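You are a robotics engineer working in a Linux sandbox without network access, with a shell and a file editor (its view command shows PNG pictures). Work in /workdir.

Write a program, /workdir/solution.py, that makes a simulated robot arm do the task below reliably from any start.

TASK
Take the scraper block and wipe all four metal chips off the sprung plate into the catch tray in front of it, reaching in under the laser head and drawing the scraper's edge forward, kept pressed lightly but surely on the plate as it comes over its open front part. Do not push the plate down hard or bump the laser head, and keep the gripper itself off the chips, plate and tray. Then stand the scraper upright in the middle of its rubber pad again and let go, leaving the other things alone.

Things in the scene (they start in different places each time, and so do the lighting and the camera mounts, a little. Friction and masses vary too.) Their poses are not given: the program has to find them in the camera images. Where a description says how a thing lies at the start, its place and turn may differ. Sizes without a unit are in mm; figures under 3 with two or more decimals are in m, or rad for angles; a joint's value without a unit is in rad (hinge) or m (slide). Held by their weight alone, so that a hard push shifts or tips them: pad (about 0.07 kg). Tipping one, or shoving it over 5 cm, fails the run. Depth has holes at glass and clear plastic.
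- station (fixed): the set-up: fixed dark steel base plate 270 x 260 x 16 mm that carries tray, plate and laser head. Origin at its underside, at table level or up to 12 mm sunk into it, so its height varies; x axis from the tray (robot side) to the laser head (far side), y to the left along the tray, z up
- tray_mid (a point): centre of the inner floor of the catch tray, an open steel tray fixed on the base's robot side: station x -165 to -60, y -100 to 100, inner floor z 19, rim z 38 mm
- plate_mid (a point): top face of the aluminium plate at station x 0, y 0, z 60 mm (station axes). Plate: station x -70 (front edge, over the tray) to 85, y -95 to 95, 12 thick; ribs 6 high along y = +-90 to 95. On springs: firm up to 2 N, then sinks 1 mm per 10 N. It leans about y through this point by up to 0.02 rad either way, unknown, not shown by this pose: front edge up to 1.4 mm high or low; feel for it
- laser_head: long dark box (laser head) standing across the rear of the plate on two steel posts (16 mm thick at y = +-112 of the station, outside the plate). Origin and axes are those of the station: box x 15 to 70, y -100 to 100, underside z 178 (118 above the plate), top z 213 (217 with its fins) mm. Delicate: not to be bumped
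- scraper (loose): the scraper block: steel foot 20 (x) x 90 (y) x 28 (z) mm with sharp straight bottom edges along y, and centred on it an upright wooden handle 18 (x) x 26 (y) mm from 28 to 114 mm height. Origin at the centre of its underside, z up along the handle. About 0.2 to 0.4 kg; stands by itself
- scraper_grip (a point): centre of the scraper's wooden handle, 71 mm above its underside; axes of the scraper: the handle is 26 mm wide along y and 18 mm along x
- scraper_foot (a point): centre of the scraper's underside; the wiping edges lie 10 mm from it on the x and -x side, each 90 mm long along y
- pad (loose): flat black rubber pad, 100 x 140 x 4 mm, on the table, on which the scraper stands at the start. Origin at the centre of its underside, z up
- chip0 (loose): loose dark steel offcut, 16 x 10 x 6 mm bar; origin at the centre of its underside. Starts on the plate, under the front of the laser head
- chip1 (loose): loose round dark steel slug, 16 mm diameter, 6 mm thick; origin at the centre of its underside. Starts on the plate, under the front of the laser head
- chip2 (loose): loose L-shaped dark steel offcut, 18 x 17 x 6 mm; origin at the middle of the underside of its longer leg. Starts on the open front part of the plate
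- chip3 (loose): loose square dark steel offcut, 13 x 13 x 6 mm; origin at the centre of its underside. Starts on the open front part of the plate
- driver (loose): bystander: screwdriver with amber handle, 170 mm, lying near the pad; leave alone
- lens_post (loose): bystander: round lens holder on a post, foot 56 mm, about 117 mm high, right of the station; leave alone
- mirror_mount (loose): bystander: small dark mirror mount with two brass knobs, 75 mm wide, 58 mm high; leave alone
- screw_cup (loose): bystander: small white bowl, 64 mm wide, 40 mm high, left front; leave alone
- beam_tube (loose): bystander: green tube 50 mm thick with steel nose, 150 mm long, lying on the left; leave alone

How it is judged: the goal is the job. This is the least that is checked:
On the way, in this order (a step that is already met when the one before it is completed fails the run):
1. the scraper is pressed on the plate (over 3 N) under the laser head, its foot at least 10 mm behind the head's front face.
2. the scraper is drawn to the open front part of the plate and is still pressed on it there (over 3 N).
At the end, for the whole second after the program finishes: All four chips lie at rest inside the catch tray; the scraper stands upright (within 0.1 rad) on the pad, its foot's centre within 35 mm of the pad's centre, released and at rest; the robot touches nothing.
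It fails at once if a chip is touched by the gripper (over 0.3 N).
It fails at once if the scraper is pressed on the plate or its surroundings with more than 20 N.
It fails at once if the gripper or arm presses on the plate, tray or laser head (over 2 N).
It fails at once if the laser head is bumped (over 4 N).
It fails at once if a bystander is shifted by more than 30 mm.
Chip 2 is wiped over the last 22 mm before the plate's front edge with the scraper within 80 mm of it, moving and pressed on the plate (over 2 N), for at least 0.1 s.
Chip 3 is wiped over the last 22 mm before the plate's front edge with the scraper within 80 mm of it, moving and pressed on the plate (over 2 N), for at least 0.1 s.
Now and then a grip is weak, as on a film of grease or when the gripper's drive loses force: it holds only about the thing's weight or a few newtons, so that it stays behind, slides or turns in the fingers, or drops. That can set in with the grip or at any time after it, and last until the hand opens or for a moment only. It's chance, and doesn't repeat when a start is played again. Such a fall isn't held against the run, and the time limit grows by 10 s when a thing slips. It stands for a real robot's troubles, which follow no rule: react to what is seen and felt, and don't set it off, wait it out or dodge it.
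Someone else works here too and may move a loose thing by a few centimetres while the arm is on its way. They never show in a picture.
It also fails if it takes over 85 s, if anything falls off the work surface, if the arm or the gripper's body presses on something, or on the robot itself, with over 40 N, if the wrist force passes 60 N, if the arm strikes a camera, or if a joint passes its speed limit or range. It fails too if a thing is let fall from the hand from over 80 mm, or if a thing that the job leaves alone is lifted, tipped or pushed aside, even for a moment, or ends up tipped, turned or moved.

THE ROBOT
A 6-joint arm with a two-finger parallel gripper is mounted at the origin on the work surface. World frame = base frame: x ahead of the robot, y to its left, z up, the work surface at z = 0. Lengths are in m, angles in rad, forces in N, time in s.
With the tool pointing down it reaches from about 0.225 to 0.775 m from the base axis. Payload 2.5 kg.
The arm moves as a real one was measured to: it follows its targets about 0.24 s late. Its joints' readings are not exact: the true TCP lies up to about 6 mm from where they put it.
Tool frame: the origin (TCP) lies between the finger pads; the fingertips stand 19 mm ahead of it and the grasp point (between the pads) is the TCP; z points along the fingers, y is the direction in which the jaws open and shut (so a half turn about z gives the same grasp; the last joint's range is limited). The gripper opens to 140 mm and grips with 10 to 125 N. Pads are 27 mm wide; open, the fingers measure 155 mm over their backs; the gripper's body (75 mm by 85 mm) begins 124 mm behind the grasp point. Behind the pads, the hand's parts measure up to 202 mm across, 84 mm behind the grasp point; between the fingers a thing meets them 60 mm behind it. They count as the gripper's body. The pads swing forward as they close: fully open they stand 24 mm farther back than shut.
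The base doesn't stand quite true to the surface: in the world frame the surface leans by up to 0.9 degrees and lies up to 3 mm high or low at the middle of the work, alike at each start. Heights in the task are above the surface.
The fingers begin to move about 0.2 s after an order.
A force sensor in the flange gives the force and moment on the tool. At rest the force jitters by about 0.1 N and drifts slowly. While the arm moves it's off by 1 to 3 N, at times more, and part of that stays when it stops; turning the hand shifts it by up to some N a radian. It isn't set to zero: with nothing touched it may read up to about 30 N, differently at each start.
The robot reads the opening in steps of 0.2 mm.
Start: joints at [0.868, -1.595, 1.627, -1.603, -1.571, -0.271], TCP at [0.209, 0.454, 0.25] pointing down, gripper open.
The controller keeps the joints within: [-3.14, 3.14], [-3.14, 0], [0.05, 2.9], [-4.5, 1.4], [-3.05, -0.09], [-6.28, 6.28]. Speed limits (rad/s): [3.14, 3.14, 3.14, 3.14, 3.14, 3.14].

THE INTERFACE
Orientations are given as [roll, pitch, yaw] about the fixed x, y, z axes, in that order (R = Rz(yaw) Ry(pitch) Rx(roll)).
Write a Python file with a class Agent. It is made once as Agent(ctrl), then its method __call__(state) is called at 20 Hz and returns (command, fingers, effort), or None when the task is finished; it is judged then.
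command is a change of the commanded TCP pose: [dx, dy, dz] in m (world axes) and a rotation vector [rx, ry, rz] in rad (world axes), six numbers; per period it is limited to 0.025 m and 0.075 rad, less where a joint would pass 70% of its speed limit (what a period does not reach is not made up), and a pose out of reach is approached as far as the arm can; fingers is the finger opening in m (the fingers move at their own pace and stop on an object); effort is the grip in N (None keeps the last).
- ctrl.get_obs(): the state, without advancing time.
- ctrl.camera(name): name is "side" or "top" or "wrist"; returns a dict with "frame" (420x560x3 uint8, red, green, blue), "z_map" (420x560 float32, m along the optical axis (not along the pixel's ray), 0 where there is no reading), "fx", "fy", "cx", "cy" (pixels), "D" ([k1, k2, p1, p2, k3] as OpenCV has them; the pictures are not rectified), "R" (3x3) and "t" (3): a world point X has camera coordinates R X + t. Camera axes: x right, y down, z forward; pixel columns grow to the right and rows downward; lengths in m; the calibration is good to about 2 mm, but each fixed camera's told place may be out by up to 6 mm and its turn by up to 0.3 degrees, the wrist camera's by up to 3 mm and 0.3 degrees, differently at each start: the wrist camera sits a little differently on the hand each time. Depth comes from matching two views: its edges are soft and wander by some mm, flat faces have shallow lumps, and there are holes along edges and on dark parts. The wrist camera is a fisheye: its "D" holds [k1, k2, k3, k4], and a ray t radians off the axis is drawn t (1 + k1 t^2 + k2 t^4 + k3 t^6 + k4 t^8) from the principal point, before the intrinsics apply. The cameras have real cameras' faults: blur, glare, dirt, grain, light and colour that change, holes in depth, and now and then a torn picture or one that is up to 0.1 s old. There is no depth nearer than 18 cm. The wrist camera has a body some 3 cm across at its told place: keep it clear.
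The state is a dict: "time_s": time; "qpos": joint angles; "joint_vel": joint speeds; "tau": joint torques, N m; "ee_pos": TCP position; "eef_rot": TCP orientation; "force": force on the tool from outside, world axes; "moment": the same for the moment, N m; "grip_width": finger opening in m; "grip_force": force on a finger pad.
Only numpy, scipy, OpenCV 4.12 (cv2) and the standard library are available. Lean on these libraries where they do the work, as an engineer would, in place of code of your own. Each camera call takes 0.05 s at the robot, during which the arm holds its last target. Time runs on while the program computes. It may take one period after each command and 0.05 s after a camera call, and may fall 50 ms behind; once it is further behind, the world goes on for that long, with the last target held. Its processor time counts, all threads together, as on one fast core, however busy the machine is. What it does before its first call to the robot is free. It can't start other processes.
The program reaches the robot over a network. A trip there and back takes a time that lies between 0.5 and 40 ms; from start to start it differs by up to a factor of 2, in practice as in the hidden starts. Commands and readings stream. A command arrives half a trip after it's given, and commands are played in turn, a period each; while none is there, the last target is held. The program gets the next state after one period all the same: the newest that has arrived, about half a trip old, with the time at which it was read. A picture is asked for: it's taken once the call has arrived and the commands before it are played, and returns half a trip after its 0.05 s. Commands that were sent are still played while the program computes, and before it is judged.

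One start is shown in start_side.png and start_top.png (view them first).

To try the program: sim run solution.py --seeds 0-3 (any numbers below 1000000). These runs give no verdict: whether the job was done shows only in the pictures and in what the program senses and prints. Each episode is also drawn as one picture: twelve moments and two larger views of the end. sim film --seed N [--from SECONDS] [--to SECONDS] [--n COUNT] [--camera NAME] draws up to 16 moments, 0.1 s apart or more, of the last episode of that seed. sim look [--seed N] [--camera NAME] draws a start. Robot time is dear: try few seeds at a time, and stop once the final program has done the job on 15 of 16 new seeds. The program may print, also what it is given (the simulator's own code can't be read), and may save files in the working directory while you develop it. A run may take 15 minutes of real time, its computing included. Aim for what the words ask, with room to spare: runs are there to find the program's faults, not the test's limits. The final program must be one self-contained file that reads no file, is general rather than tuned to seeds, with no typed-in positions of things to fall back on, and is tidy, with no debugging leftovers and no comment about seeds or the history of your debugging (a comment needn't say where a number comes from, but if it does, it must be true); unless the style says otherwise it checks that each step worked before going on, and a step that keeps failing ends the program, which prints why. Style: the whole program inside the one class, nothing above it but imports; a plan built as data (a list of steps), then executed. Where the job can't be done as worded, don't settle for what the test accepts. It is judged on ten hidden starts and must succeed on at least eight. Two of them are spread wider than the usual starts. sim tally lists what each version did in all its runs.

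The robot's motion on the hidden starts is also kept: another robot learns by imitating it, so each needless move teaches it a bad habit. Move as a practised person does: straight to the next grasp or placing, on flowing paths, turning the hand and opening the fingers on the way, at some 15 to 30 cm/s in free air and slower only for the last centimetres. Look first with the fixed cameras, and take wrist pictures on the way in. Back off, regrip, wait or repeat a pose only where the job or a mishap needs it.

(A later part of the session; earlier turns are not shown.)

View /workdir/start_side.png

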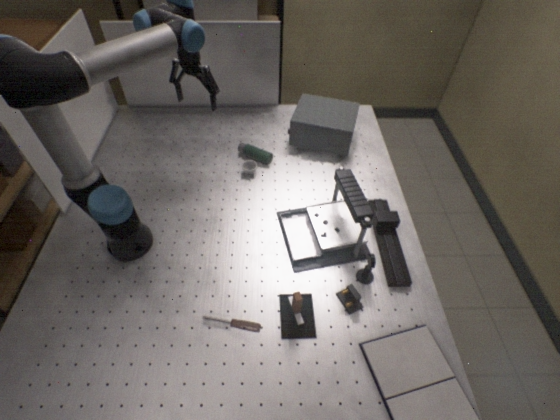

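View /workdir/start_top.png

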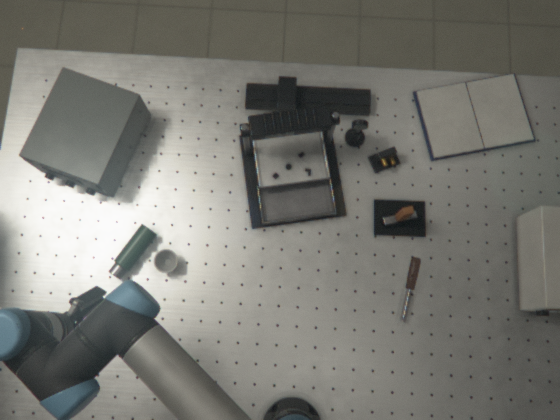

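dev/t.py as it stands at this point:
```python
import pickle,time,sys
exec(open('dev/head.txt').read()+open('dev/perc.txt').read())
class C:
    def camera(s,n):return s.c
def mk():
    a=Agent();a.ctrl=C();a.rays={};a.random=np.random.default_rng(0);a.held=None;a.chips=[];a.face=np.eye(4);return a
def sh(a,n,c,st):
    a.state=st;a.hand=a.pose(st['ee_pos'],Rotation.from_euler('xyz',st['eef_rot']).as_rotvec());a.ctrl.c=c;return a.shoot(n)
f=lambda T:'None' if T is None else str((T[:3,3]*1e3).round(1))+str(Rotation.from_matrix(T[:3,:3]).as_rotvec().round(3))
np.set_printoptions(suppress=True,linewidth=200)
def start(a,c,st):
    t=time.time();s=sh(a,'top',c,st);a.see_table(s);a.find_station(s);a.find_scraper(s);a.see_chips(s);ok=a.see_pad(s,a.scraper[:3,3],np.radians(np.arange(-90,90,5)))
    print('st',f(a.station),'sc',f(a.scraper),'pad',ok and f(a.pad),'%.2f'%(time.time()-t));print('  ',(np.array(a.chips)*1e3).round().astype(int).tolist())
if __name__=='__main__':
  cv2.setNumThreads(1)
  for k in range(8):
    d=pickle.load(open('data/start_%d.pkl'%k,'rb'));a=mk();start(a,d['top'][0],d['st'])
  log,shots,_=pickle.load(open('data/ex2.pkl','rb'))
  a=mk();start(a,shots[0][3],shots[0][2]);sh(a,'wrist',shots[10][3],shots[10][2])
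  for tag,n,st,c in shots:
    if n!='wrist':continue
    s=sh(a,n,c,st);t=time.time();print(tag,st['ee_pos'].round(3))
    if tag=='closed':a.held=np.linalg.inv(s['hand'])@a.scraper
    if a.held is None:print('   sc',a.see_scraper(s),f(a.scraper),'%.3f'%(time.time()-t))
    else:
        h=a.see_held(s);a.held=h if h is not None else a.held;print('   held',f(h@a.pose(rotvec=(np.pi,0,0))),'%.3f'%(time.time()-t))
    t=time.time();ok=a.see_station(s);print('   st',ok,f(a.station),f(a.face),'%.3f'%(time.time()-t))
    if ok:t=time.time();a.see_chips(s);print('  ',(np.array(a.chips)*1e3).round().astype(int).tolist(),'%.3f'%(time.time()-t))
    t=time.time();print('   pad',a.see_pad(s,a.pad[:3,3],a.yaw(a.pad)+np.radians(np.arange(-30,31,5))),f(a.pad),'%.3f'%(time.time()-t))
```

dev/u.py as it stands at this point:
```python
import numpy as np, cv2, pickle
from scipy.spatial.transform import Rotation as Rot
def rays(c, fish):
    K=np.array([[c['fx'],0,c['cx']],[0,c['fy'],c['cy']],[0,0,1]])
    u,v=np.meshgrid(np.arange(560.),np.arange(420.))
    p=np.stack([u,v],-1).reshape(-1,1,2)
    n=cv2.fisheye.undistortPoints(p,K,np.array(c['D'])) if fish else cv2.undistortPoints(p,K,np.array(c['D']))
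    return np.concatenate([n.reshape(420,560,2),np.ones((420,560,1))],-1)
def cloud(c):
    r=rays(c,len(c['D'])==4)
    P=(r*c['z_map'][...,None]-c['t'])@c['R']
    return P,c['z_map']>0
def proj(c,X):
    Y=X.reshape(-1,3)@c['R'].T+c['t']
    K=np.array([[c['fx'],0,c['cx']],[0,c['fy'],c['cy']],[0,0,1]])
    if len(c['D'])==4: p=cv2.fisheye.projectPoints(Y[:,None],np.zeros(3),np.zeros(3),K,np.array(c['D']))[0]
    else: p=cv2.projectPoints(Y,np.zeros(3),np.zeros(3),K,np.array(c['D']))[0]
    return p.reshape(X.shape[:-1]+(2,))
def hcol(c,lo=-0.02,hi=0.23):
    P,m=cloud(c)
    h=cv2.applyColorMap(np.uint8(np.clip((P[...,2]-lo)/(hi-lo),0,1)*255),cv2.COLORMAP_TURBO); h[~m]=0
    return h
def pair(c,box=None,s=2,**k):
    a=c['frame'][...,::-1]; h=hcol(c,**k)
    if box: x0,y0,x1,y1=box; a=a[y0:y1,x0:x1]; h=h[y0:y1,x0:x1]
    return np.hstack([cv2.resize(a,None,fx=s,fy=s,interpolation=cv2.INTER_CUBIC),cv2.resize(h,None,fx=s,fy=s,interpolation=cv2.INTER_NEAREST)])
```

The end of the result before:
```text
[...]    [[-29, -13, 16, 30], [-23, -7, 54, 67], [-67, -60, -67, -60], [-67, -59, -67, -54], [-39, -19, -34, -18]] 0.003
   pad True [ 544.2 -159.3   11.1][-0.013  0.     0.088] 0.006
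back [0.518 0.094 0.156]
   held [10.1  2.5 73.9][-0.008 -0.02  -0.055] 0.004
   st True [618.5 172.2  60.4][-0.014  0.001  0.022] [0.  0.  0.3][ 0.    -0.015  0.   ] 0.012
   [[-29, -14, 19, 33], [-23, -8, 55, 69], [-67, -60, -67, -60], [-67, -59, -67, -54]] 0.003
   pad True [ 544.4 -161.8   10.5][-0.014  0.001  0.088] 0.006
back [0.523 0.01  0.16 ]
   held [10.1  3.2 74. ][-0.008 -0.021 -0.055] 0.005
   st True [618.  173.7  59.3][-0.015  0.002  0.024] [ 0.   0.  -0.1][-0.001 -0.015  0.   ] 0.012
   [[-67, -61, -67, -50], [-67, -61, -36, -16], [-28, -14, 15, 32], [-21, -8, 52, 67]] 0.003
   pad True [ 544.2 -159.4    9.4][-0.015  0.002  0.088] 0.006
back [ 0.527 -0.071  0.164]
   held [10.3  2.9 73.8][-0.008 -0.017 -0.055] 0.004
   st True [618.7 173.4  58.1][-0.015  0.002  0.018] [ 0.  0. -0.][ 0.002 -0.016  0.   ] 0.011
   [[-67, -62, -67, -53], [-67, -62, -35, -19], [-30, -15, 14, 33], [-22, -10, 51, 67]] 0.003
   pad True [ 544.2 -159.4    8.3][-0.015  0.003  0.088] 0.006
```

```bash
cd /workdir; python - <<'E'
p=open('dev/perc.txt').read()
def rep(a,b):
    global p
    assert p.count(a)==1,a
    p=p.replace(a,b)
rep("np.arange(-0.067, 0.08, 0.001)","np.arange(-0.07, 0.075, 0.001)")
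rep("""        chips = [(xs[b.any(1)][0], xs[b.any(1)][-1], ys[b.any(0)][0], ys[b.any(0)][-1])
                 for b in self.blobs(mask, 40, 1200)]
""","""        chips = [(*xs[blob.any(1)][[0, -1]], *ys[blob.any(0)][[0, -1]]) for blob in self.blobs(mask, 40, 1200)
                 if np.percentile(shade[blob], 20) < 0.85 and min(blob.any(0).sum(), blob.any(1).sum()) > 5]
""")
rep("""        free = (1, 1, 1, 0, 1, 0)
""","""        free = np.ones(6)
""")
rep('''    def see_pad(self''','''    def see_fallen(self, shot):
        """Find the scraper, in any posture, among the things that weren't there at the start."""
        self.see_table(shot)
        cloud, height = shot["cloud"][::2, ::2], self.heights(shot)[::2, ::2]
        new = (height > 0.009) & (height < 0.185) & (np.linalg.norm(cloud - shot["eye"], axis=2) < 0.6)
        points = cloud[new]
        new[new] = ((self.distance(self.FIXTURES, self.local(self.station, points))[0] > 0.008)
                    & (self.clutter.query(points, distance_upper_bound=0.02)[0] > 0.02)
                    & (self.distance(self.HAND_SCREEN, self.local(shot["hand"], points))[0] > 0.03))
        new = cv2.morphologyEx(new.astype("u1"), cv2.MORPH_OPEN, np.ones((2, 2))) > 0
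        fits = []
        for blob in sorted(self.blobs(cv2.dilate(new.astype("u1"), np.ones((3, 3))), 50), key=np.sum)[-2:]:
            points = cloud[blob & new]
            top = np.percentile(points[:, 2], 95)
            guesses = [self.standing(shot, points[points[:, 2] > top - 0.008])]
            for yaw, roll in product(np.arange(8) * np.pi / 4, (0, np.pi / 2)):
                guesses.append(self.upright(points.mean(0) - (0, 0, 0.009), yaw)
                               @ self.pose(rotvec=(0, np.pi / 2, 0)) @ self.pose((0, 0, -0.04), (0, 0, roll)))
            for guess in guesses:
                pose, on, through = self.fit(self.SCRAPER, guess, shot["eye"], points[::len(points) // 150 + 1],
                                             slice(None), np.ones(6), np.geomspace(0.06, 0.005, 10))
                fits.append((on - through, pose))
        fits = [self.fit_scraper(shot, pose, np.ones(6)) for _, pose in sorted(fits, key=lambda item: -item[0])[:8]]
        pose, score = max(fits, key=lambda item: item[1], default=(None, 0))
        if score > 0.6:
            self.scraper = pose
        return score > 0.6

    def see_pad(self''')
open('dev/perc.txt','w').write(p)
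h=open('dev/head.txt').read().replace("from scipy.spatial.transform","from scipy.spatial import cKDTree\nfrom scipy.spatial.transform")
open('dev/head.txt','w').write(h)
E
cat > dev/ctl.txt <<'E'
    PERIOD = 0.05
    GRIP_FORCE = 110
    GRIP_HEIGHT = 0.071     # where the handle is held, above the foot
    OPENING = 0.07
    TRAVEL_SPEED, CARRY_SPEED, NEAR_SPEED, WIPE_SPEED = 0.28, 0.22, 0.12, 0.045
    TURN_SPEED = 0.9
    WIPE_FORCE = 8
    WIPE_END = -0.067       # station x of the edge; the leaning face has tipped the chips off by then
    SKIM, CARRY = 0.013, 0.024      # heights of the edge over the plate: over chips, and over the ribs too
    ATTEMPTS = 4
    LAST_STROKE_TIME = 70

    FETCH = ["reach", "grip", "lift"]
    STROKE = ["enter", "press", "draw", "inspect"]
    PUT_BACK = ["carry_to_pad", "set_down", "release", "withdraw"]

    def __init__(self, ctrl):
        cv2.setNumThreads(1)
        self.ctrl = ctrl
        self.random = np.random.default_rng(0)
        self.rays = {}
        self.hand_points = np.concatenate([list(product(*np.linspace(*box, 6).T)) for box in self.HAND])
        self.state = self.hand = self.hand_in_camera = None
        self.command = self.lead = None     # the pose last sent, and the unsmoothed one that it follows
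        self.trail = deque(maxlen=7)
        self.forces = deque(maxlen=8)
        self.opening = self.OPENING

        self.table, self.face = np.eye(4), np.eye(4)    # face: the plate's top, in the station's frame
        self.station = self.pad = self.scraper = self.clutter = None
        self.chips = []
        self.held = None        # the scraper's pose in the hand
        self.grasp = self.pose((0, 0, self.GRIP_HEIGHT), (np.pi, 0, 0))     # the hand's pose on the scraper
        self.slips = self.weak_periods = 0
        self.stand = None       # where the scraper is being set down
        self.stroke = None
        self.strokes_done = 0
        self.idle_force = self.edge_height = None

        self.plan = deque(["survey", *self.FETCH, "carry_to_plate", *self.STROKE, *self.PUT_BACK])
        self.job = self.execute()

    def __call__(self, state):
        self.state = state
        self.hand = self.pose(state["ee_pos"], Rotation.from_euler("xyz", state["eef_rot"]).as_rotvec())
        self.forces.append(np.asarray(state["force"]))
        if self.command is None:
            self.command = self.direct(self.hand)
        target = next(self.job, None)
        if target is None:
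            return None
        shift, turn = self.between(self.command, target)
        share = 1 / max(1, np.linalg.norm(shift) / 0.024, np.linalg.norm(turn) / 0.07)
        self.command = self.nudged(self.command, shift * share, turn * share)
        return np.r_[shift, turn] * share, self.opening, self.GRIP_FORCE

    # ------------------------------------------------------------------ the plan

    def execute(self):
        failures = Counter()
        while self.plan:
            step = self.plan.popleft()
            try:
                yield from getattr(self, step)()
            except self.Mishap as mishap:
                failures[step] += 1
                print(f"{self.state['time_s']:.1f} s, {step}: {mishap}")
                if failures[step] >= self.ATTEMPTS:
                    print(f"Giving up: the step '{step}' keeps failing.")
                    return
                self.plan = deque(self.recovery(step))
        print(f"The scraper stands on its pad after {self.strokes_done} stroke(s);",
              "chips are still on the plate." if self.chips else "the plate is clear.")

    def work_left(self):
        return (self.chips or not self.strokes_done) and self.state["time_s"] < self.LAST_STROKE_TIME

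    def rest_of_job(self):
        """The steps that remain once the scraper is firmly in the hand."""
        return (["carry_to_plate", *self.STROKE] if self.work_left() else []) + self.PUT_BACK

    def recovery(self, step):
        """The steps that finish the job from the state in which the given step failed."""
        regrip = ["set_down", "release", "reach", "grip", "lift", *self.rest_of_job()]
        if step == "survey":
            return ["survey", *self.FETCH, "carry_to_plate", *self.STROKE, *self.PUT_BACK]
        if self.held is None:
            return ["search"]
        if not self.gripped_firmly() and (self.work_left() or step in self.FETCH + self.STROKE):
            return ["stand_up", *regrip]
        if step in ("press", "draw") and self.on_plate() and self.slips:
            return ["resume", *self.STROKE[1:], *self.PUT_BACK]
        if step in self.STROKE:
            return ["back_out", *self.rest_of_job()]
        return self.rest_of_job()

    # ------------------------------------------------------------------ steps: fetching the scraper

    def survey(self):
        yield self.command
        shot = self.shoot("top")
        self.see_table(shot)
        self.find_station(shot)
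        self.find_scraper(shot)
        self.see_chips(shot)
        if not self.see_pad(shot, self.scraper[:3, 3], np.radians(np.arange(-90, 90, 5))):
            raise self.Mishap("the pad is not in view")
        height = self.heights(shot)
        points = shot["cloud"][(height > 0.014) & (height < 0.19)]
        off_station = self.distance(self.TRAY[:1] * (1, 1, 0) + [[0, 0, -1], [0, 0, 1]],
                                    self.local(self.station, points))[0] > 0.015
        off_scraper = self.distance(self.SCRAPER, self.local(self.scraper, points))[0] > 0.025
        self.clutter = cKDTree(points[off_station & off_scraper])
        self.shoot("wrist")

    def reach(self):
        """Bring the open hand over the standing scraper, looking on the way, and down around its handle."""
        def hover():
            return self.scraper @ self.pose((0, 0, 0.1)) @ self.grasp

        self.opening = self.OPENING
        self.grasp = self.pose((0, 0, self.GRIP_HEIGHT), (np.pi, 0, 0))
        if self.apart(self.hand, hover())[0] > 0.2:
            yield from self.detour(hover())
            yield from self.glide(hover(), self.TRAVEL_SPEED, until=lambda: self.apart(self.hand, hover())[0] < 0.17)
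            self.see_scraper(self.shoot("wrist"))
        if np.linalg.norm(self.local(self.scraper, self.hand[:3, 3])[:2]) > 0.015:
            yield from self.glide(hover(), self.TRAVEL_SPEED)
            yield from self.arrive(0.04)
        was = self.scraper
        yield from self.look_for(self.see_scraper, "the scraper is not standing where it was")
        if self.apart(was, self.scraper)[0] > 0.015:
            yield from self.glide(hover(), self.NEAR_SPEED)
            yield from self.arrive(0.015)
        yield from self.glide(self.scraper @ self.grasp, 0.15, blocked_at=12)
        yield from self.arrive(0.012, blocked_at=12)
        yield from self.look_for(self.see_scraper, "the scraper is not between the fingers")
        yield from self.glide(self.scraper @ self.grasp, self.NEAR_SPEED)
        yield from self.arrive(0.006)

    def grip(self):
        self.opening = 0
        widths = deque(maxlen=3)
        for _ in range(30):
            yield self.follow()
            widths.append(self.state["grip_width"])
            if len(widths) == 3 and np.ptp(widths) < 0.0015 and widths[-1] < 0.032:
                break
        if not 0.012 < self.state["grip_width"] < 0.032:
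            raise self.Mishap("the fingers did not close on the handle")
        self.held, self.slips, self.weak_periods = np.linalg.inv(self.grasp), 0, 0
        yield from self.check_held(settling=True)

    def lift(self):
        start = self.hand
        yield from self.glide(self.nudged(self.lead, (0, 0, 0.03)), 0.08)
        yield from self.arrive(0.022)
        yield from self.check_held()
        if self.slips and (self.hand @ self.held)[2, 3] < (start @ np.linalg.inv(self.grasp))[2, 3] + 0.003:
            self.slips += 1
            raise self.Mishap("the scraper stays behind")

    # ------------------------------------------------------------------ steps: wiping

    def carry_to_plate(self):
        self.plan_stroke()
        if self.local(self.station, self.load()[:3, 3])[1] < -0.13:
            for waypoint in self.route(self.load(self.lead))[::-1]:
                yield from self.glide(self.holding(waypoint), self.CARRY_SPEED)
        yield from self.glide(self.wiping(self.WIPE_END, self.CARRY), self.CARRY_SPEED)
        yield from self.look_at_plate()
        self.plan_stroke()
        yield from self.glide(self.wiping(self.WIPE_END, self.CARRY), self.CARRY_SPEED)
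        yield from self.arrive(0.025)
        yield from self.look_at_plate()

    def enter(self):
        """Reach in under the head, over the chips, to just behind the rearmost one of the next lane."""
        self.plan_stroke()
        yield from self.glide(self.wiping(self.stroke["start"], self.SKIM), self.NEAR_SPEED, blocked_at=7)
        yield from self.arrive(0.008, blocked_at=7)
        yield from self.check_held()
        yield from self.glide(self.wiping(self.stroke["start"], self.SKIM), self.NEAR_SPEED)
        yield from self.arrive(0.003, flush=True)

    def press(self):
        """Lower the edge onto the plate, briskly at first and then by feel."""
        x, height = self.stroke["start"], self.edge(self.lead)[2]
        if not self.on_plate():
            self.idle_force = np.mean(self.forces, 0)
        while height > 0.003:
            if self.push()[2] > 3:
                height = self.edge(self.hand)[2]
                break
            if self.edge(self.hand)[2] > 0.008:
                self.idle_force = np.mean(self.forces, 0)
            height -= 0.016 * self.PERIOD
            yield self.direct(self.wiping(x, height))
        self.edge_height = height
        while self.push()[2] < 0.65 * self.WIPE_FORCE:
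            yield self.bear_down(x)
            if self.edge_height < -0.0055:
                yield from self.lost_pressure()
        if self.edge(self.hand)[2] > 0.0035:
            yield from self.check_held()
            raise self.Mishap("the edge came down on something above the plate")

    def draw(self):
        """Draw the edge to the front of the plate, advancing only while it is pressed on."""
        x, speed, pressed_at = self.stroke["start"], 0, self.edge_height
        while self.edge(self.hand)[0] > self.WIPE_END + 0.002:
            at_brink = x < self.WIPE_END + 0.006
            wanted = self.WIPE_SPEED * (1 if at_brink else np.clip((self.push()[2] - 3) / 2, 0, 1))
            speed += np.clip(wanted - speed, -0.012, 0.008)
            x = max(x - speed * self.PERIOD, self.WIPE_END - 0.001)
            yield self.bear_down(x)
            if self.edge_height < pressed_at - 0.0045:
                if at_brink:
                    break
                yield from self.lost_pressure()
            if np.linalg.norm(self.push()) > 16:
                raise self.Mishap("the scraper is caught")
        self.strokes_done += 1
        self.chips = [chip for chip in self.chips if abs((chip[2] + chip[3]) / 2 - self.stroke["lane"]) > 0.04]

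    def inspect(self):
        """Lift the edge and look at the plate; chips that are left call for another stroke."""
        yield from self.glide(self.wiping(self.WIPE_END, self.CARRY), 0.08)
        yield from self.arrive(0.018)
        yield from self.look_at_plate()
        if self.work_left():
            self.plan.extendleft(self.STROKE[::-1])

    # ------------------------------------------------------------------ steps: putting the scraper back

    def carry_to_pad(self):
        def over_pad():
            self.stand = self.upright(self.pad[:3, 3], self.yaw(self.station))
            return self.stand @ self.pose((0, 0, 0.025))

        def off_plate():
            return self.local(self.station, self.hand[:3, 3])[1] < -0.13

        def look_for_pad(shot):
            self.see_table(shot)
            return self.see_pad(shot, self.pad[:3, 3], self.yaw(self.pad) + np.radians(np.arange(-30, 31, 5)))

        look_for_pad(self.shoot("wrist"))
        looked_back = off_plate()
        for waypoint in ([] if looked_back else self.route(over_pad())) + [over_pad()]:
            if not looked_back:
                yield from self.glide(self.holding(waypoint), self.CARRY_SPEED, until=off_plate)
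                if off_plate():
                    looked_back = True
                    yield from self.look_at_plate(homeward=True)
                    if self.work_left():
                        raise self.Mishap("a chip is still on the plate")
            yield from self.glide(self.holding(waypoint), self.CARRY_SPEED)
        yield from self.arrive(0.03)
        shot = yield from self.check_held(homeward=True)
        look_for_pad(shot)
        over_pad()

    def set_down(self):
        """Lower the upright scraper onto its stand until the stand takes its weight."""
        def foot_height(hand):
            return self.local(self.stand, self.load(hand)[:3, 3])[2]

        height = min(0.006, max(foot_height(self.hand), 0.001))
        yield from self.glide(self.holding(self.stand @ self.pose((0, 0, height))), 0.08)
        yield from self.arrive(0.004, flush=True)
        self.idle_force = np.mean(self.forces, 0)
        while height > -0.004 and (self.push()[2] < 2 or foot_height(self.hand) > 0.004 and self.push()[2] < 5):
            height -= (0.015 if height > 0.002 else 0.005) * self.PERIOD
            yield self.direct(self.holding(self.stand @ self.pose((0, 0, height))))
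        yield self.direct(self.holding(self.stand @ self.pose((0, 0, max(height, foot_height(self.hand))))))
        self.scraper = self.load()

    def release(self):
        self.held, self.opening = None, 0.055
        for _ in range(30):
            yield self.follow()
            if self.state["grip_width"] > 0.035:
                return
        raise self.Mishap("the fingers did not open")

    def withdraw(self):
        yield from self.glide(self.nudged(self.lead, (0, 0, 0.085)), 0.18)
        yield from self.arrive(0.01)
        yield from self.look_for(self.see_scraper, "the scraper did not stay standing")
        if np.linalg.norm(self.local(self.pad, self.scraper[:3, 3])[:2]) > 0.02:
            raise self.Mishap("the scraper is not in the middle of the pad")

    # ------------------------------------------------------------------ steps: after a mishap

    def resume(self):
        """Take up the stroke where it is, with the scraper as it now sits in the hand."""
        self.aim(self.edge(self.hand)[0], self.stroke["lane"])
        yield from self.glide(self.wiping(self.stroke["start"], 0.002), 0.03)
        yield from self.arrive(0.002, flush=True)

    def back_out(self):
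        x = self.edge(self.hand)[0]
        yield from self.glide(self.wiping(x, self.SKIM), 0.05)
        yield from self.arrive(0.004)
        yield from self.glide(self.wiping(self.WIPE_END, self.CARRY), self.NEAR_SPEED)

    def stand_up(self):
        """Bring a slipping scraper upright over the nearest place where it can stand."""
        self.slips = 2
        yaw, load = self.yaw(self.station), self.load()
        here = self.local(self.station, load[:3, 3])
        if self.on_plate():
            for limit, tilt in ((0.005, 1), (-0.025, 0.7), (-0.04, 0.3), (-0.04, 0)):
                x, y, _ = self.edge(self.hand)
                self.stand = self.on_edge(np.clip(x, -0.058, limit), y, 0, tilt * self.stroke["tilts"][1])
                yield from self.glide(self.holding(self.nudged(self.stand, (0, 0, 0.0015))), 0.06)
                yield from self.arrive(0.004)
                yield from self.check_held(homeward=True)
            return
        if load[2, 2] > 0.97 and self.local(self.table, load[:3, 3])[2] < 0.008:
            self.stand = self.upright(load[:3, 3], self.yaw(load))
            return
        if here[1] > -0.17:
            self.stand = self.station @ self.pose((-0.125, 0, self.TRAY[0, 1, 2]))
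            if here[0] > -0.04:
                yield from self.glide(self.nudged(self.lead, self.station[:3, 0] * (-0.06 - here[0])), self.NEAR_SPEED)
            height = max(here[2], 0.012) - self.TRAY[0, 1, 2]
        else:
            self.stand = self.upright(self.pad[:3, 3], yaw)
            height = max(self.local(self.stand, load[:3, 3])[2], 0.015)
        yield from self.glide(self.holding(self.stand @ self.pose((0, 0, height))), self.CARRY_SPEED)
        yield from self.arrive(0.01)
        yield from self.check_held(homeward=True)

    def search(self):
        """Look down on the place where the scraper was lost, and plan from how it lies."""
        self.held = None
        if self.state["grip_width"] > 0.012:
            self.opening = 0.055
            yield from self.wait(0.4)
        yield from self.glide(self.lead @ self.pose((0, 0, -0.08)), self.NEAR_SPEED)
        self.opening = 0.1
        lost_at = self.local(self.station, self.scraper[:3, 3])
        for offset in ((-0.05, 0), (-0.12, -0.08), (-0.12, 0.08)):
            spot = lost_at[:2] + offset
            if abs(spot[1]) < 0.22:
                spot[0] = min(spot[0], -0.1)
            view = self.upright((*self.place(self.station, (*spot, 0))[:2], 0.22), self.yaw(self.station))
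            yield from self.glide(view @ self.pose(rotvec=(np.pi, 0, 0)), self.CARRY_SPEED)
            yield from self.arrive(0.005)
            shot = self.shoot("wrist")
            if self.see_fallen(shot):
                break
        else:
            raise self.Mishap("the scraper is nowhere to be seen")
        if self.scraper[2, 2] > 0.99:
            self.face_away(self.scraper)
            self.plan.extend([*self.FETCH, "clear_fixtures", *self.rest_of_job()])
        else:
            self.plan.extend(["reach_fallen", "grip", "lift", "right_over_pad", "set_down", "release", "step_back"])
            self.plan.extend([*self.FETCH, *self.rest_of_job()] if self.work_left() else ["withdraw"])

    def reach_fallen(self):
        self.opening = 0.048
        self.choose_grasp()
        hover = self.scraper @ self.grasp @ self.pose((0, 0, -0.07))
        yield from self.glide(self.nudged(hover, (0, 0, max(self.lead[2, 3] - hover[2, 3] - 0.03, 0))), self.CARRY_SPEED)
        yield from self.glide(hover, self.NEAR_SPEED)
        yield from self.arrive(0.004)
        shot = self.shoot("wrist")
        self.see_table(shot)
        self.see_station(shot)
        pose, score = self.fit_scraper(shot, self.scraper, np.ones(6))
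        if score > 0.6:
            self.scraper = pose
            self.choose_grasp()
        yield from self.glide(self.scraper @ self.grasp @ self.pose((0, 0, -0.03)), self.NEAR_SPEED)
        yield from self.arrive(0.006)
        yield from self.glide(self.scraper @ self.grasp, 0.05, blocked_at=8)
        yield from self.arrive(0.002, blocked_at=8)

    def clear_fixtures(self):
        """Lift a scraper that was picked up on or beside the station clear of the tray and ribs."""
        here = self.local(self.station, self.load(self.lead)[:3, 3])
        if abs(here[1]) < 0.2:
            yield from self.glide(self.nudged(self.lead, (0, 0, max(self.CARRY - here[2], 0))), self.NEAR_SPEED)

    def right_over_pad(self):
        """Carry a scraper that was picked up lying to the pad, turning it upright on the way."""
        here = self.local(self.station, self.lead[:3, 3])
        if abs(here[1]) < 0.2 and here[0] > -0.11:
            yield from self.glide(self.nudged(self.lead, self.station[:3, 0] * (-0.11 - here[0]) + (0, 0, 0.02)),
                                  self.NEAR_SPEED)
        yield from self.glide(self.nudged(self.lead, (0, 0, max(0.2 - self.lead[2, 3], 0))), self.CARRY_SPEED)
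        stands = [self.upright(self.pad[:3, 3], yaw) for yaw in np.arange(24) * np.pi / 12]
        self.stand = min(stands, key=lambda stand: self.awkwardness(self.holding(stand), 0.02))
        yield from self.glide(self.holding(self.stand @ self.pose((0, 0, 0.12))), self.CARRY_SPEED)
        yield from self.arrive(0.03)
        yield from self.glide(self.holding(self.stand @ self.pose((0, 0, 0.03))), self.NEAR_SPEED)
        yield from self.arrive(0.015)
        self.see_table((yield from self.check_held(homeward=True)))

    def step_back(self):
        if self.work_left():
            yield from self.glide(self.nudged(self.lead, (0, 0, 0.085)), 0.18)
            self.face_away(self.scraper)

    # ------------------------------------------------------------------ choices

    def plan_stroke(self):
        """Choose the lane that takes the rightmost chip and as many more as it can without grazing any."""
        half = self.FOOT[1, 1]
        chips = np.array(self.chips or [(0, 0, 0, 0)])
        lanes = np.arange(-0.039, 0.0395, 0.001)[:, None]
        inside = np.minimum(chips[:, 2] - (lanes - half), lanes + half - chips[:, 3])
        outside = np.maximum(chips[:, 2] - (lanes + half), lanes - half - chips[:, 3])
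        merit = (100 * np.minimum(inside[:, chips[:, 2].argmin()], 0.004) + 0.1 * (inside > 0.001).sum(1)
                 + 3 * np.minimum(np.maximum(inside, outside).min(1), 0.015) - 0.1 * abs(lanes[:, 0]))
        best = merit.argmax()
        start = chips[outside[best] < 0.004, 1].max(initial=self.WIPE_END) + 0.011
        if not self.strokes_done:
            start = max(start, self.HEAD[0, 0] + 0.015)
        self.aim(min(start, 0.075), lanes[best, 0])

    def aim(self, start, lane):
        """Lean the scraper just enough to clear the head, and less at the end if the wrist would come too near the base."""
        front = np.linspace((0.015, lane, 0.118), (0.015, lane, 0.157), 9)
        under = np.linspace((0.015, lane, 0.118), (0.07, lane, 0.118), 12)
        head = self.place(self.station, np.r_[front, under])
        for first in np.radians(np.arange(30, 56)):
            loads = [self.on_edge(start, lane, height, first) for height in (0, self.SKIM)]
            if all(self.distance(self.SCRAPER, self.local(load, head))[0].min() > 0.013
                   and self.distance(self.HAND, self.local(self.holding(load), head))[0].min() > 0.013
                   for load in loads):
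                break
        for last in np.linspace(first, np.radians(20), 12):
            if self.wrist_radius(self.holding(self.on_edge(self.WIPE_END, lane, 0, last))) > 0.22:
                break
        self.stroke = {"start": start, "lane": lane, "tilts": (first, last)}

    def route(self, far_end):
        """The scraper's waypoints from beside the station out to a pose near the table, over any clutter."""
        x, y, _ = self.local(self.station, far_end[:3, 3])
        side = max(y, -0.185)
        gate = self.station @ self.pose((min(np.interp(side, (y, -0.035), (x, self.WIPE_END)), -0.055), side, self.CARRY))
        line = np.linspace(gate[:2, 3], far_end[:2, 3], 12)
        below = self.clutter.data[cKDTree(line).query(self.clutter.data[:, :2], distance_upper_bound=0.065)[0] < 1]
        if len(below) < 6:
            return [gate]
        height = max(below[:, 2].max() + 0.03, gate[2, 3])
        return [self.nudged(pose, (0, 0, max(height - pose[2, 3], 0))) for pose in (gate, far_end)]

    def face_away(self, scraper):
        """Of a standing scraper's two equivalent frames, keep the one whose x axis points away from the robot."""
        self.scraper = scraper @ self.pose(rotvec=(0, 0, np.pi * (scraper[:3, 0] @ self.station[:3, 0] < 0)))

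    def choose_grasp(self):
        """The least slanted grasp on a fallen scraper's handle that keeps the fingers off everything else."""
        options = []
        for side, slant, along, short in product(np.arange(4) * np.pi / 2, np.radians((0, 20, 40, 55, 70)),
                                                 (0.07, 0.085, 0.098), np.arange(7) * 0.004):
            grasp = (self.pose((0, 0, along), (0, 0, side)) @ self.pose(rotvec=(0, -slant, 0))
                     @ self.pose((0, 0, short), (np.pi, 0, 0)))
            hand = self.scraper @ grasp
            if hand[2, 2] < -0.7 and abs(hand[2, 1]) < 0.45:
                options.append((self.awkwardness(hand, 0.004) + slant + 40 * short + 5 * abs(along - 0.08), grasp))
        cost, self.grasp = min(options, key=lambda option: option[0], default=(np.inf, self.grasp))
        if cost > 10:
            raise self.Mishap("the scraper lies where the fingers can't get at it")

    def awkwardness(self, hand, margin):
        """A cost for a hand pose: over 10 if it is too near something or out of easy reach, else by the turn to it."""
        points = self.place(hand, self.hand_points)
        here = self.local(self.station, points)
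        chip_layers = np.array([self.PLATE, self.TRAY[0]]) + [[0, 0, 0], [0, 0, 0.005]]
        room = min(self.distance(np.r_[self.FIXTURES, chip_layers], here)[0].min(),
                   self.local(self.table, points)[:, 2].min(),
                   self.clutter.query(points, distance_upper_bound=0.05)[0].min() - 0.008)
        return 20 * (room < margin) + 10 * (not 0.23 < self.wrist_radius(hand) < 0.76) + 0.2 * self.apart(self.lead, hand)[1]

    def wrist_radius(self, hand):
        return np.linalg.norm(self.place(hand, (0, 0, -0.325))[:2])

    # ------------------------------------------------------------------ the scraper in the hand

    def load(self, hand=None):
        """The held scraper's pose for a hand pose, by default the present one."""
        return (self.hand if hand is None else hand) @ self.held

    def holding(self, load):
        """The hand pose that puts the held scraper at the given pose."""
        return load @ np.linalg.inv(self.held)

    def edge(self, hand):
        """The middle of the wiping edge for a hand pose, in the frame of the plate's face."""
        return self.local(self.station @ self.face, self.place(self.load(hand), (self.FOOT[0, 0], 0, 0)))

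    def on_edge(self, x, y, height, tilt):
        """The scraper's pose with its wiping edge at a point over the plate and its handle leaning to the front."""
        return self.station @ self.face @ self.pose((x, y, height), (0, -tilt, 0)) @ self.pose((self.FOOT[1, 0], 0, 0))

    def wiping(self, x, height):
        """The hand pose at a point of the present stroke."""
        tilt = np.interp(x, (self.WIPE_END, max(self.stroke["start"], 0)), self.stroke["tilts"][::-1])
        return self.holding(self.on_edge(x, self.stroke["lane"], height, tilt))

    def on_plate(self):
        x, y, height = self.edge(self.hand)
        return self.stroke is not None and x > -0.072 and abs(y) < 0.06 and -0.01 < height < 0.004

    def gripped_firmly(self):
        shift, turn = self.apart(self.held, np.linalg.inv(self.grasp))
        return self.slips < 2 and shift < 0.025 and turn < 0.25 and self.state["grip_force"] > self.GRIP_FORCE / 3

    def check_held(self, settling=False, homeward=False):
        """Measure the scraper's seat in the hand and return the picture. On the way down any seat will do."""
        for _ in range(3):
            shot = self.shoot("wrist")
            held = self.see_held(shot)
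            if held is not None:
                break
            yield self.follow()
        else:
            self.lose("the scraper is no longer in the hand")
        shift, turn = self.apart(self.held, held)
        self.held = held
        if not settling and (shift > 0.004 or turn > 0.06):
            self.slips += 1
            print(f"{self.state['time_s']:.1f} s: the scraper slipped {shift * 1000:.0f} mm and {turn:.2f} rad")
        if not homeward and not self.gripped_firmly():
            raise self.Mishap("the grip is weak")
        return shot

    def feel_grip(self):
        if self.held is not None and self.state["grip_width"] < 0.012:
            self.lose("the scraper dropped")

    def lose(self, reason):
        self.scraper, self.held = self.load(), None
        self.direct(self.command)
        raise self.Mishap(reason)

    def lost_pressure(self):
        yield from self.check_held()
        raise self.Mishap("the edge doesn't bear on the plate")

    def look_at_plate(self, homeward=False):
        shot = yield from self.check_held(homeward=homeward)
        if self.see_station(shot):
            self.see_chips(shot)

    def look_for(self, see, complaint):
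        for _ in range(3):
            if see(self.shoot("wrist")):
                return
            yield self.follow()
        raise self.Mishap(complaint)

    # ------------------------------------------------------------------ motion

    def follow(self):
        """The next pose to send: the mean of the lead's recent poses, which rounds corners and eases starts and stops."""
        self.feel_grip()
        self.trail.append(self.lead)
        trail = np.array(self.trail)
        return self.pose(trail[:, :3, 3].mean(0), Rotation.from_matrix(trail[:, :3, :3]).mean().as_rotvec())

    def direct(self, pose):
        """A pose to send as it is."""
        self.lead = pose
        self.trail.extend([pose] * self.trail.maxlen)
        return pose

    def glide(self, target, speed, until=lambda: False, blocked_at=np.inf):
        """Move the lead straight to the target. The arm is still on its way when this returns."""
        start, before = self.lead, np.mean(self.forces, 0)
        shift, turn = self.between(start, target)
        periods = round(max(np.linalg.norm(shift) / speed, np.linalg.norm(turn) / self.TURN_SPEED) / self.PERIOD)
        for share in np.linspace(0, 1, periods + 1)[1:]:
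            if until():
                return
            self.lead = self.nudged(start, share * shift, share * turn)
            yield self.follow()
            self.feel_way(before, blocked_at)
        self.lead = target

    def arrive(self, tolerance, flush=False, blocked_at=np.inf):
        """Let the arm come within a distance of the lead; with flush, until the smoothing has run out too."""
        before = np.mean(self.forces, 0)
        for _ in range(30):
            shift, turn = self.apart(self.hand, self.lead)
            if max(shift, 0.1 * turn) < tolerance and (not flush or self.apart(self.command, self.lead)[0] < 0.0005):
                return
            yield self.follow()
            self.feel_way(before, blocked_at)
        self.command = self.direct(self.hand)
        raise self.Mishap("the arm did not get there")

    def wait(self, seconds):
        for _ in range(round(seconds / self.PERIOD)):
            yield self.follow()

    def detour(self, target):
        """Rise over the laser head if the straight way to the target passes close to it."""
        shift, turn = self.between(self.lead, target)
        points = np.concatenate([self.place(self.nudged(self.lead, share * shift, share * turn), self.hand_points)
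                                 for share in np.linspace(0, 1, 15)])
        if self.distance(np.array([self.HEAD, *self.POSTS]), self.local(self.station, points))[0].min() < 0.035:
            for share in (0.2, 0.85):
                waypoint = self.nudged(target, (share - 1) * shift, (share - 1) * turn)
                waypoint[2, 3] = self.station[2, 3] + self.HEAD[1, 2] + 0.06
                yield from self.glide(waypoint, self.TRAVEL_SPEED)

    def feel_way(self, before, limit):
        if np.linalg.norm(np.mean(list(self.forces)[-2:], 0) - before) > limit:
            self.direct(self.hand)
            raise self.Mishap("something is in the way")

    def push(self):
        """The contact force on the tool."""
        return np.mean(list(self.forces)[-2:], 0) - self.idle_force

    def bear_down(self, x):
        """One period of the force loop: the hand pose with the edge at x, raised or lowered to hold the wiping force."""
        self.feel_grip()
        self.edge_height += 0.0005 * (self.push()[2] - self.WIPE_FORCE) * self.PERIOD
        return self.direct(self.wiping(x, self.edge_height + 0.00005 * max(self.push()[2], 0)))

E
cat > dev/log.txt <<'E'


_Base = Agent
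class Agent(_Base):
    def __init__(s, ctrl):
        super().__init__(ctrl); s.L=[]; s.S=[]; s.step=''
        for n in ['survey','reach','grip','lift','carry_to_plate','enter','press','draw','inspect','carry_to_pad','set_down','release','withdraw','resume','back_out','stand_up','search','reach_fallen','clear_fixtures','right_over_pad','step_back']:
            if hasattr(s,n): setattr(s,n,s.wrap(n,getattr(s,n)))
        import glob,os
        s.dir='/workdir/data/run%03d'%len(glob.glob('/workdir/data/run*')); os.makedirs(s.dir); print(s.dir)
    def wrap(s,n,f):
        def g():
            s.step=n; t0=s.state['time_s']; F=[]
            for p in f():
                if n=='draw':F.append(s.push())
                yield p
            x=''
            if n=='enter': x='%s chips %s'%({k:np.round(v,3).tolist() for k,v in s.stroke.items()},(np.array(s.chips)*1e3).round().astype(int).tolist())
            if n=='press': x='h %.1f'%(s.edge(s.hand)[2]*1e3)
            if n=='draw': F=np.array(F);x='Fz %.1f..%.1f |F|max %.1f h %.1f'%(F[:,2].min(),F[:,2].max(),np.linalg.norm(F,axis=1).max(),s.edge(s.hand)[2]*1e3)
            if n in('grip','inspect','carry_to_pad'): T=s.held@s.pose(rotvec=(np.pi,0,0)); x='held %s %s'%((T[:3,3]*1e3).round(1),Rotation.from_matrix(T[:3,:3]).as_rotvec().round(3))
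            if n=='set_down': x='h %.1f F %.1f'%(s.local(s.stand,s.scraper[:3,3])[2]*1e3,s.push()[2])
            if n=='withdraw': x='off %s'%(s.local(s.pad,s.scraper[:3,3])*1e3).round(1)
            if x: print('  %.1f-%.1f %s %s'%(t0,s.state['time_s'],n,x))
        return g
    def shoot(s,name):
        sh=super().shoot(name)
        s.S.append(dict(name=name,step=s.step,state=s.state,raw={k:sh[k] for k in('frame','z_map','fx','fy','cx','cy','D','R','t')},mem={k:getattr(s,k) for k in('held','station','face','table','pad','scraper','chips','hand_in_camera','grasp')}))
        return sh
    def dump(s):
        import pickle
        pickle.dump((s.L,s.clutter),open(s.dir+'/log.pkl','wb'))
        for i,x in enumerate(s.S):
            if x is not None: pickle.dump(x,open(s.dir+'/s%02d.pkl'%i,'wb')); s.S[i]=None
    def __call__(s,st):
        try: r=super().__call__(st)
        except Exception: s.dump(); raise
        if r is None:
            s.step='end'; s.shoot('top'); s.dump(); return r
        s.L.append((st,s.step,s.command,s.idle_force,None if s.held is None or s.station is None else s.edge(s.hand)))
        if any(x is not None for x in s.S): s.dump()
        return s.hook(r)
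    def hook(s,r): return r
E
cat > dev/mk.sh <<'E'
cd /workdir; cat dev/head.txt dev/ctl.txt dev/perc.txt > solution.py; cat solution.py dev/log.txt > dev/logged.py
E
sh dev/mk.sh; sim run dev/logged.py --seeds 0
```

```text
seed 0: ran (80.64 s)
  peaks (forces smoothed over 0.04 s; joint_speed as a share of its limit): {'wrist_N': 7.85, 'joint_speed': 0.41}
  printed:
    /workdir/data/run000
      4.6-5.1 grip held [-0.3  0.7 71. ] [ 0.005 -0.003 -0.007]
      8.3-9.8 enter {'start': 0.042, 'lane': -0.038, 'tilts': [0.611, 0.611]} chips [[-38, -24, 41, 55], [18, 31, -63, -49], [18, 32, 35, 53], [-70, 42, 80, 85], [-53, -39, -68, -48]]
      9.8-11.8 press h -1.3
      11.8-14.7 draw Fz 4.7..8.9 |F|max 9.2 h -2.2
      14.7-15.2 inspect held [ 1.8  1.6 70.9] [ 0.007  0.019 -0.001]
      15.2-16.9 enter {'start': 0.045, 'lane': 0.022, 'tilts': [0.646, 0.646]} chips [[-39, -26, 41, 55], [18, 34, 35, 50], [-70, 42, 80, 85]]
      16.9-18.8 press h -1.0
      18.8-21.7 draw Fz 4.7..9.1 |F|max 9.5 h -1.8
      21.7-22.2 inspect held [ 2.8  1.4 71.1] [0.006 0.032 0.001]
      22.2-23.8 enter {'start': 0.053, 'lane': 0.039, 'tilts': [0.716, 0.716]} chips [[-70, 42, 80, 85]]
      23.8-25.8 press h -1.0
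      25.8-28.9 draw Fz 4.2..8.4 |F|max 8.7 h -1.9
      28.9-29.4 inspect held [ 2.7  1.5 71. ] [0.006 0.026 0.006]
      29.4-31.1 enter {'start': 0.053, 'lane': 0.039, 'tilts': [0.716, 0.716]} chips [[-70, 42, 80, 85]]
      31.1-33.1 press h -1.4
      33.1-36.3 draw Fz 4.3..9.1 |F|max 9.4 h -2.1
      36.3-36.8 inspect held [ 2.8  2.  71.1] [0.008 0.029 0.005]
      36.8-38.4 enter {'start': 0.053, 'lane': 0.039, 'tilts': [0.716, 0.716]} chips [[-70, 42, 80, 85]]
      38.4-40.5 press h -1.5
      40.5-43.6 draw Fz 5.2..8.8 |F|max 9.2 h -2.0
      43.6-44.1 inspect held [ 2.8  1.8 71. ] [ 0.005  0.029 -0.004]
      44.1-45.8 enter {'start': 0.053, 'lane': 0.039, 'tilts': [0.716, 0.716]} chips [[-70, 42, 80, 85]]
      45.8-47.9 press h -1.5
      47.9-51.0 draw Fz 4.8..8.8 |F|max 9.1 h -1.9
      51.0-51.5 inspect held [ 2.7  1.6 71. ] [ 0.006  0.028 -0.006]
      51.5-53.1 enter {'start': 0.053, 'lane': 0.039, 'tilts': [0.716, 0.716]} chips [[-70, 42, 80, 85]]
      53.1-55.2 press h -1.0
      55.2-58.3 draw Fz 4.9..8.6 |F|max 8.9 h -1.8
      58.3-58.8 inspect held [ 3.1  2.  71.1] [0.007 0.031 0.008]
      58.8-60.4 enter {'start': 0.053, 'lane': 0.039, 'tilts': [0.716, 0.716]} chips [[-70, 42, 80, 85]]
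      60.4-62.4 press h -1.3
      62.4-65.5 draw Fz 4.5..9.0 |F|max 9.2 h -1.9
      65.5-66.0 inspect held [ 2.6  2.  71. ] [0.004 0.026 0.005]
      66.0-67.6 enter {'start': 0.053, 'lane': 0.039, 'tilts': [0.716, 0.716]} chips [[-70, 42, 80, 85]]
      67.6-69.8 press h -1.7
      69.8-72.9 draw Fz 4.7..8.9 |F|max 9.3 h -2.1
      72.9-73.4 inspect held [ 2.7  1.9 71. ] [0.006 0.026 0.008]
      73.4-76.4 carry_to_pad held [ 2.8  1.8 71.1] [0.01  0.027 0.001]
      76.4-78.0 set_down h -0.3 F 5.8
      78.3-79.2 withdraw off [-0.3  0.5 -0.3]
    The scraper stands on its pad after 9 stroke(s); chips are still on the plate.
seed 0 drawn, picture: /workdir/pics/film_10_0.png
1 run
```

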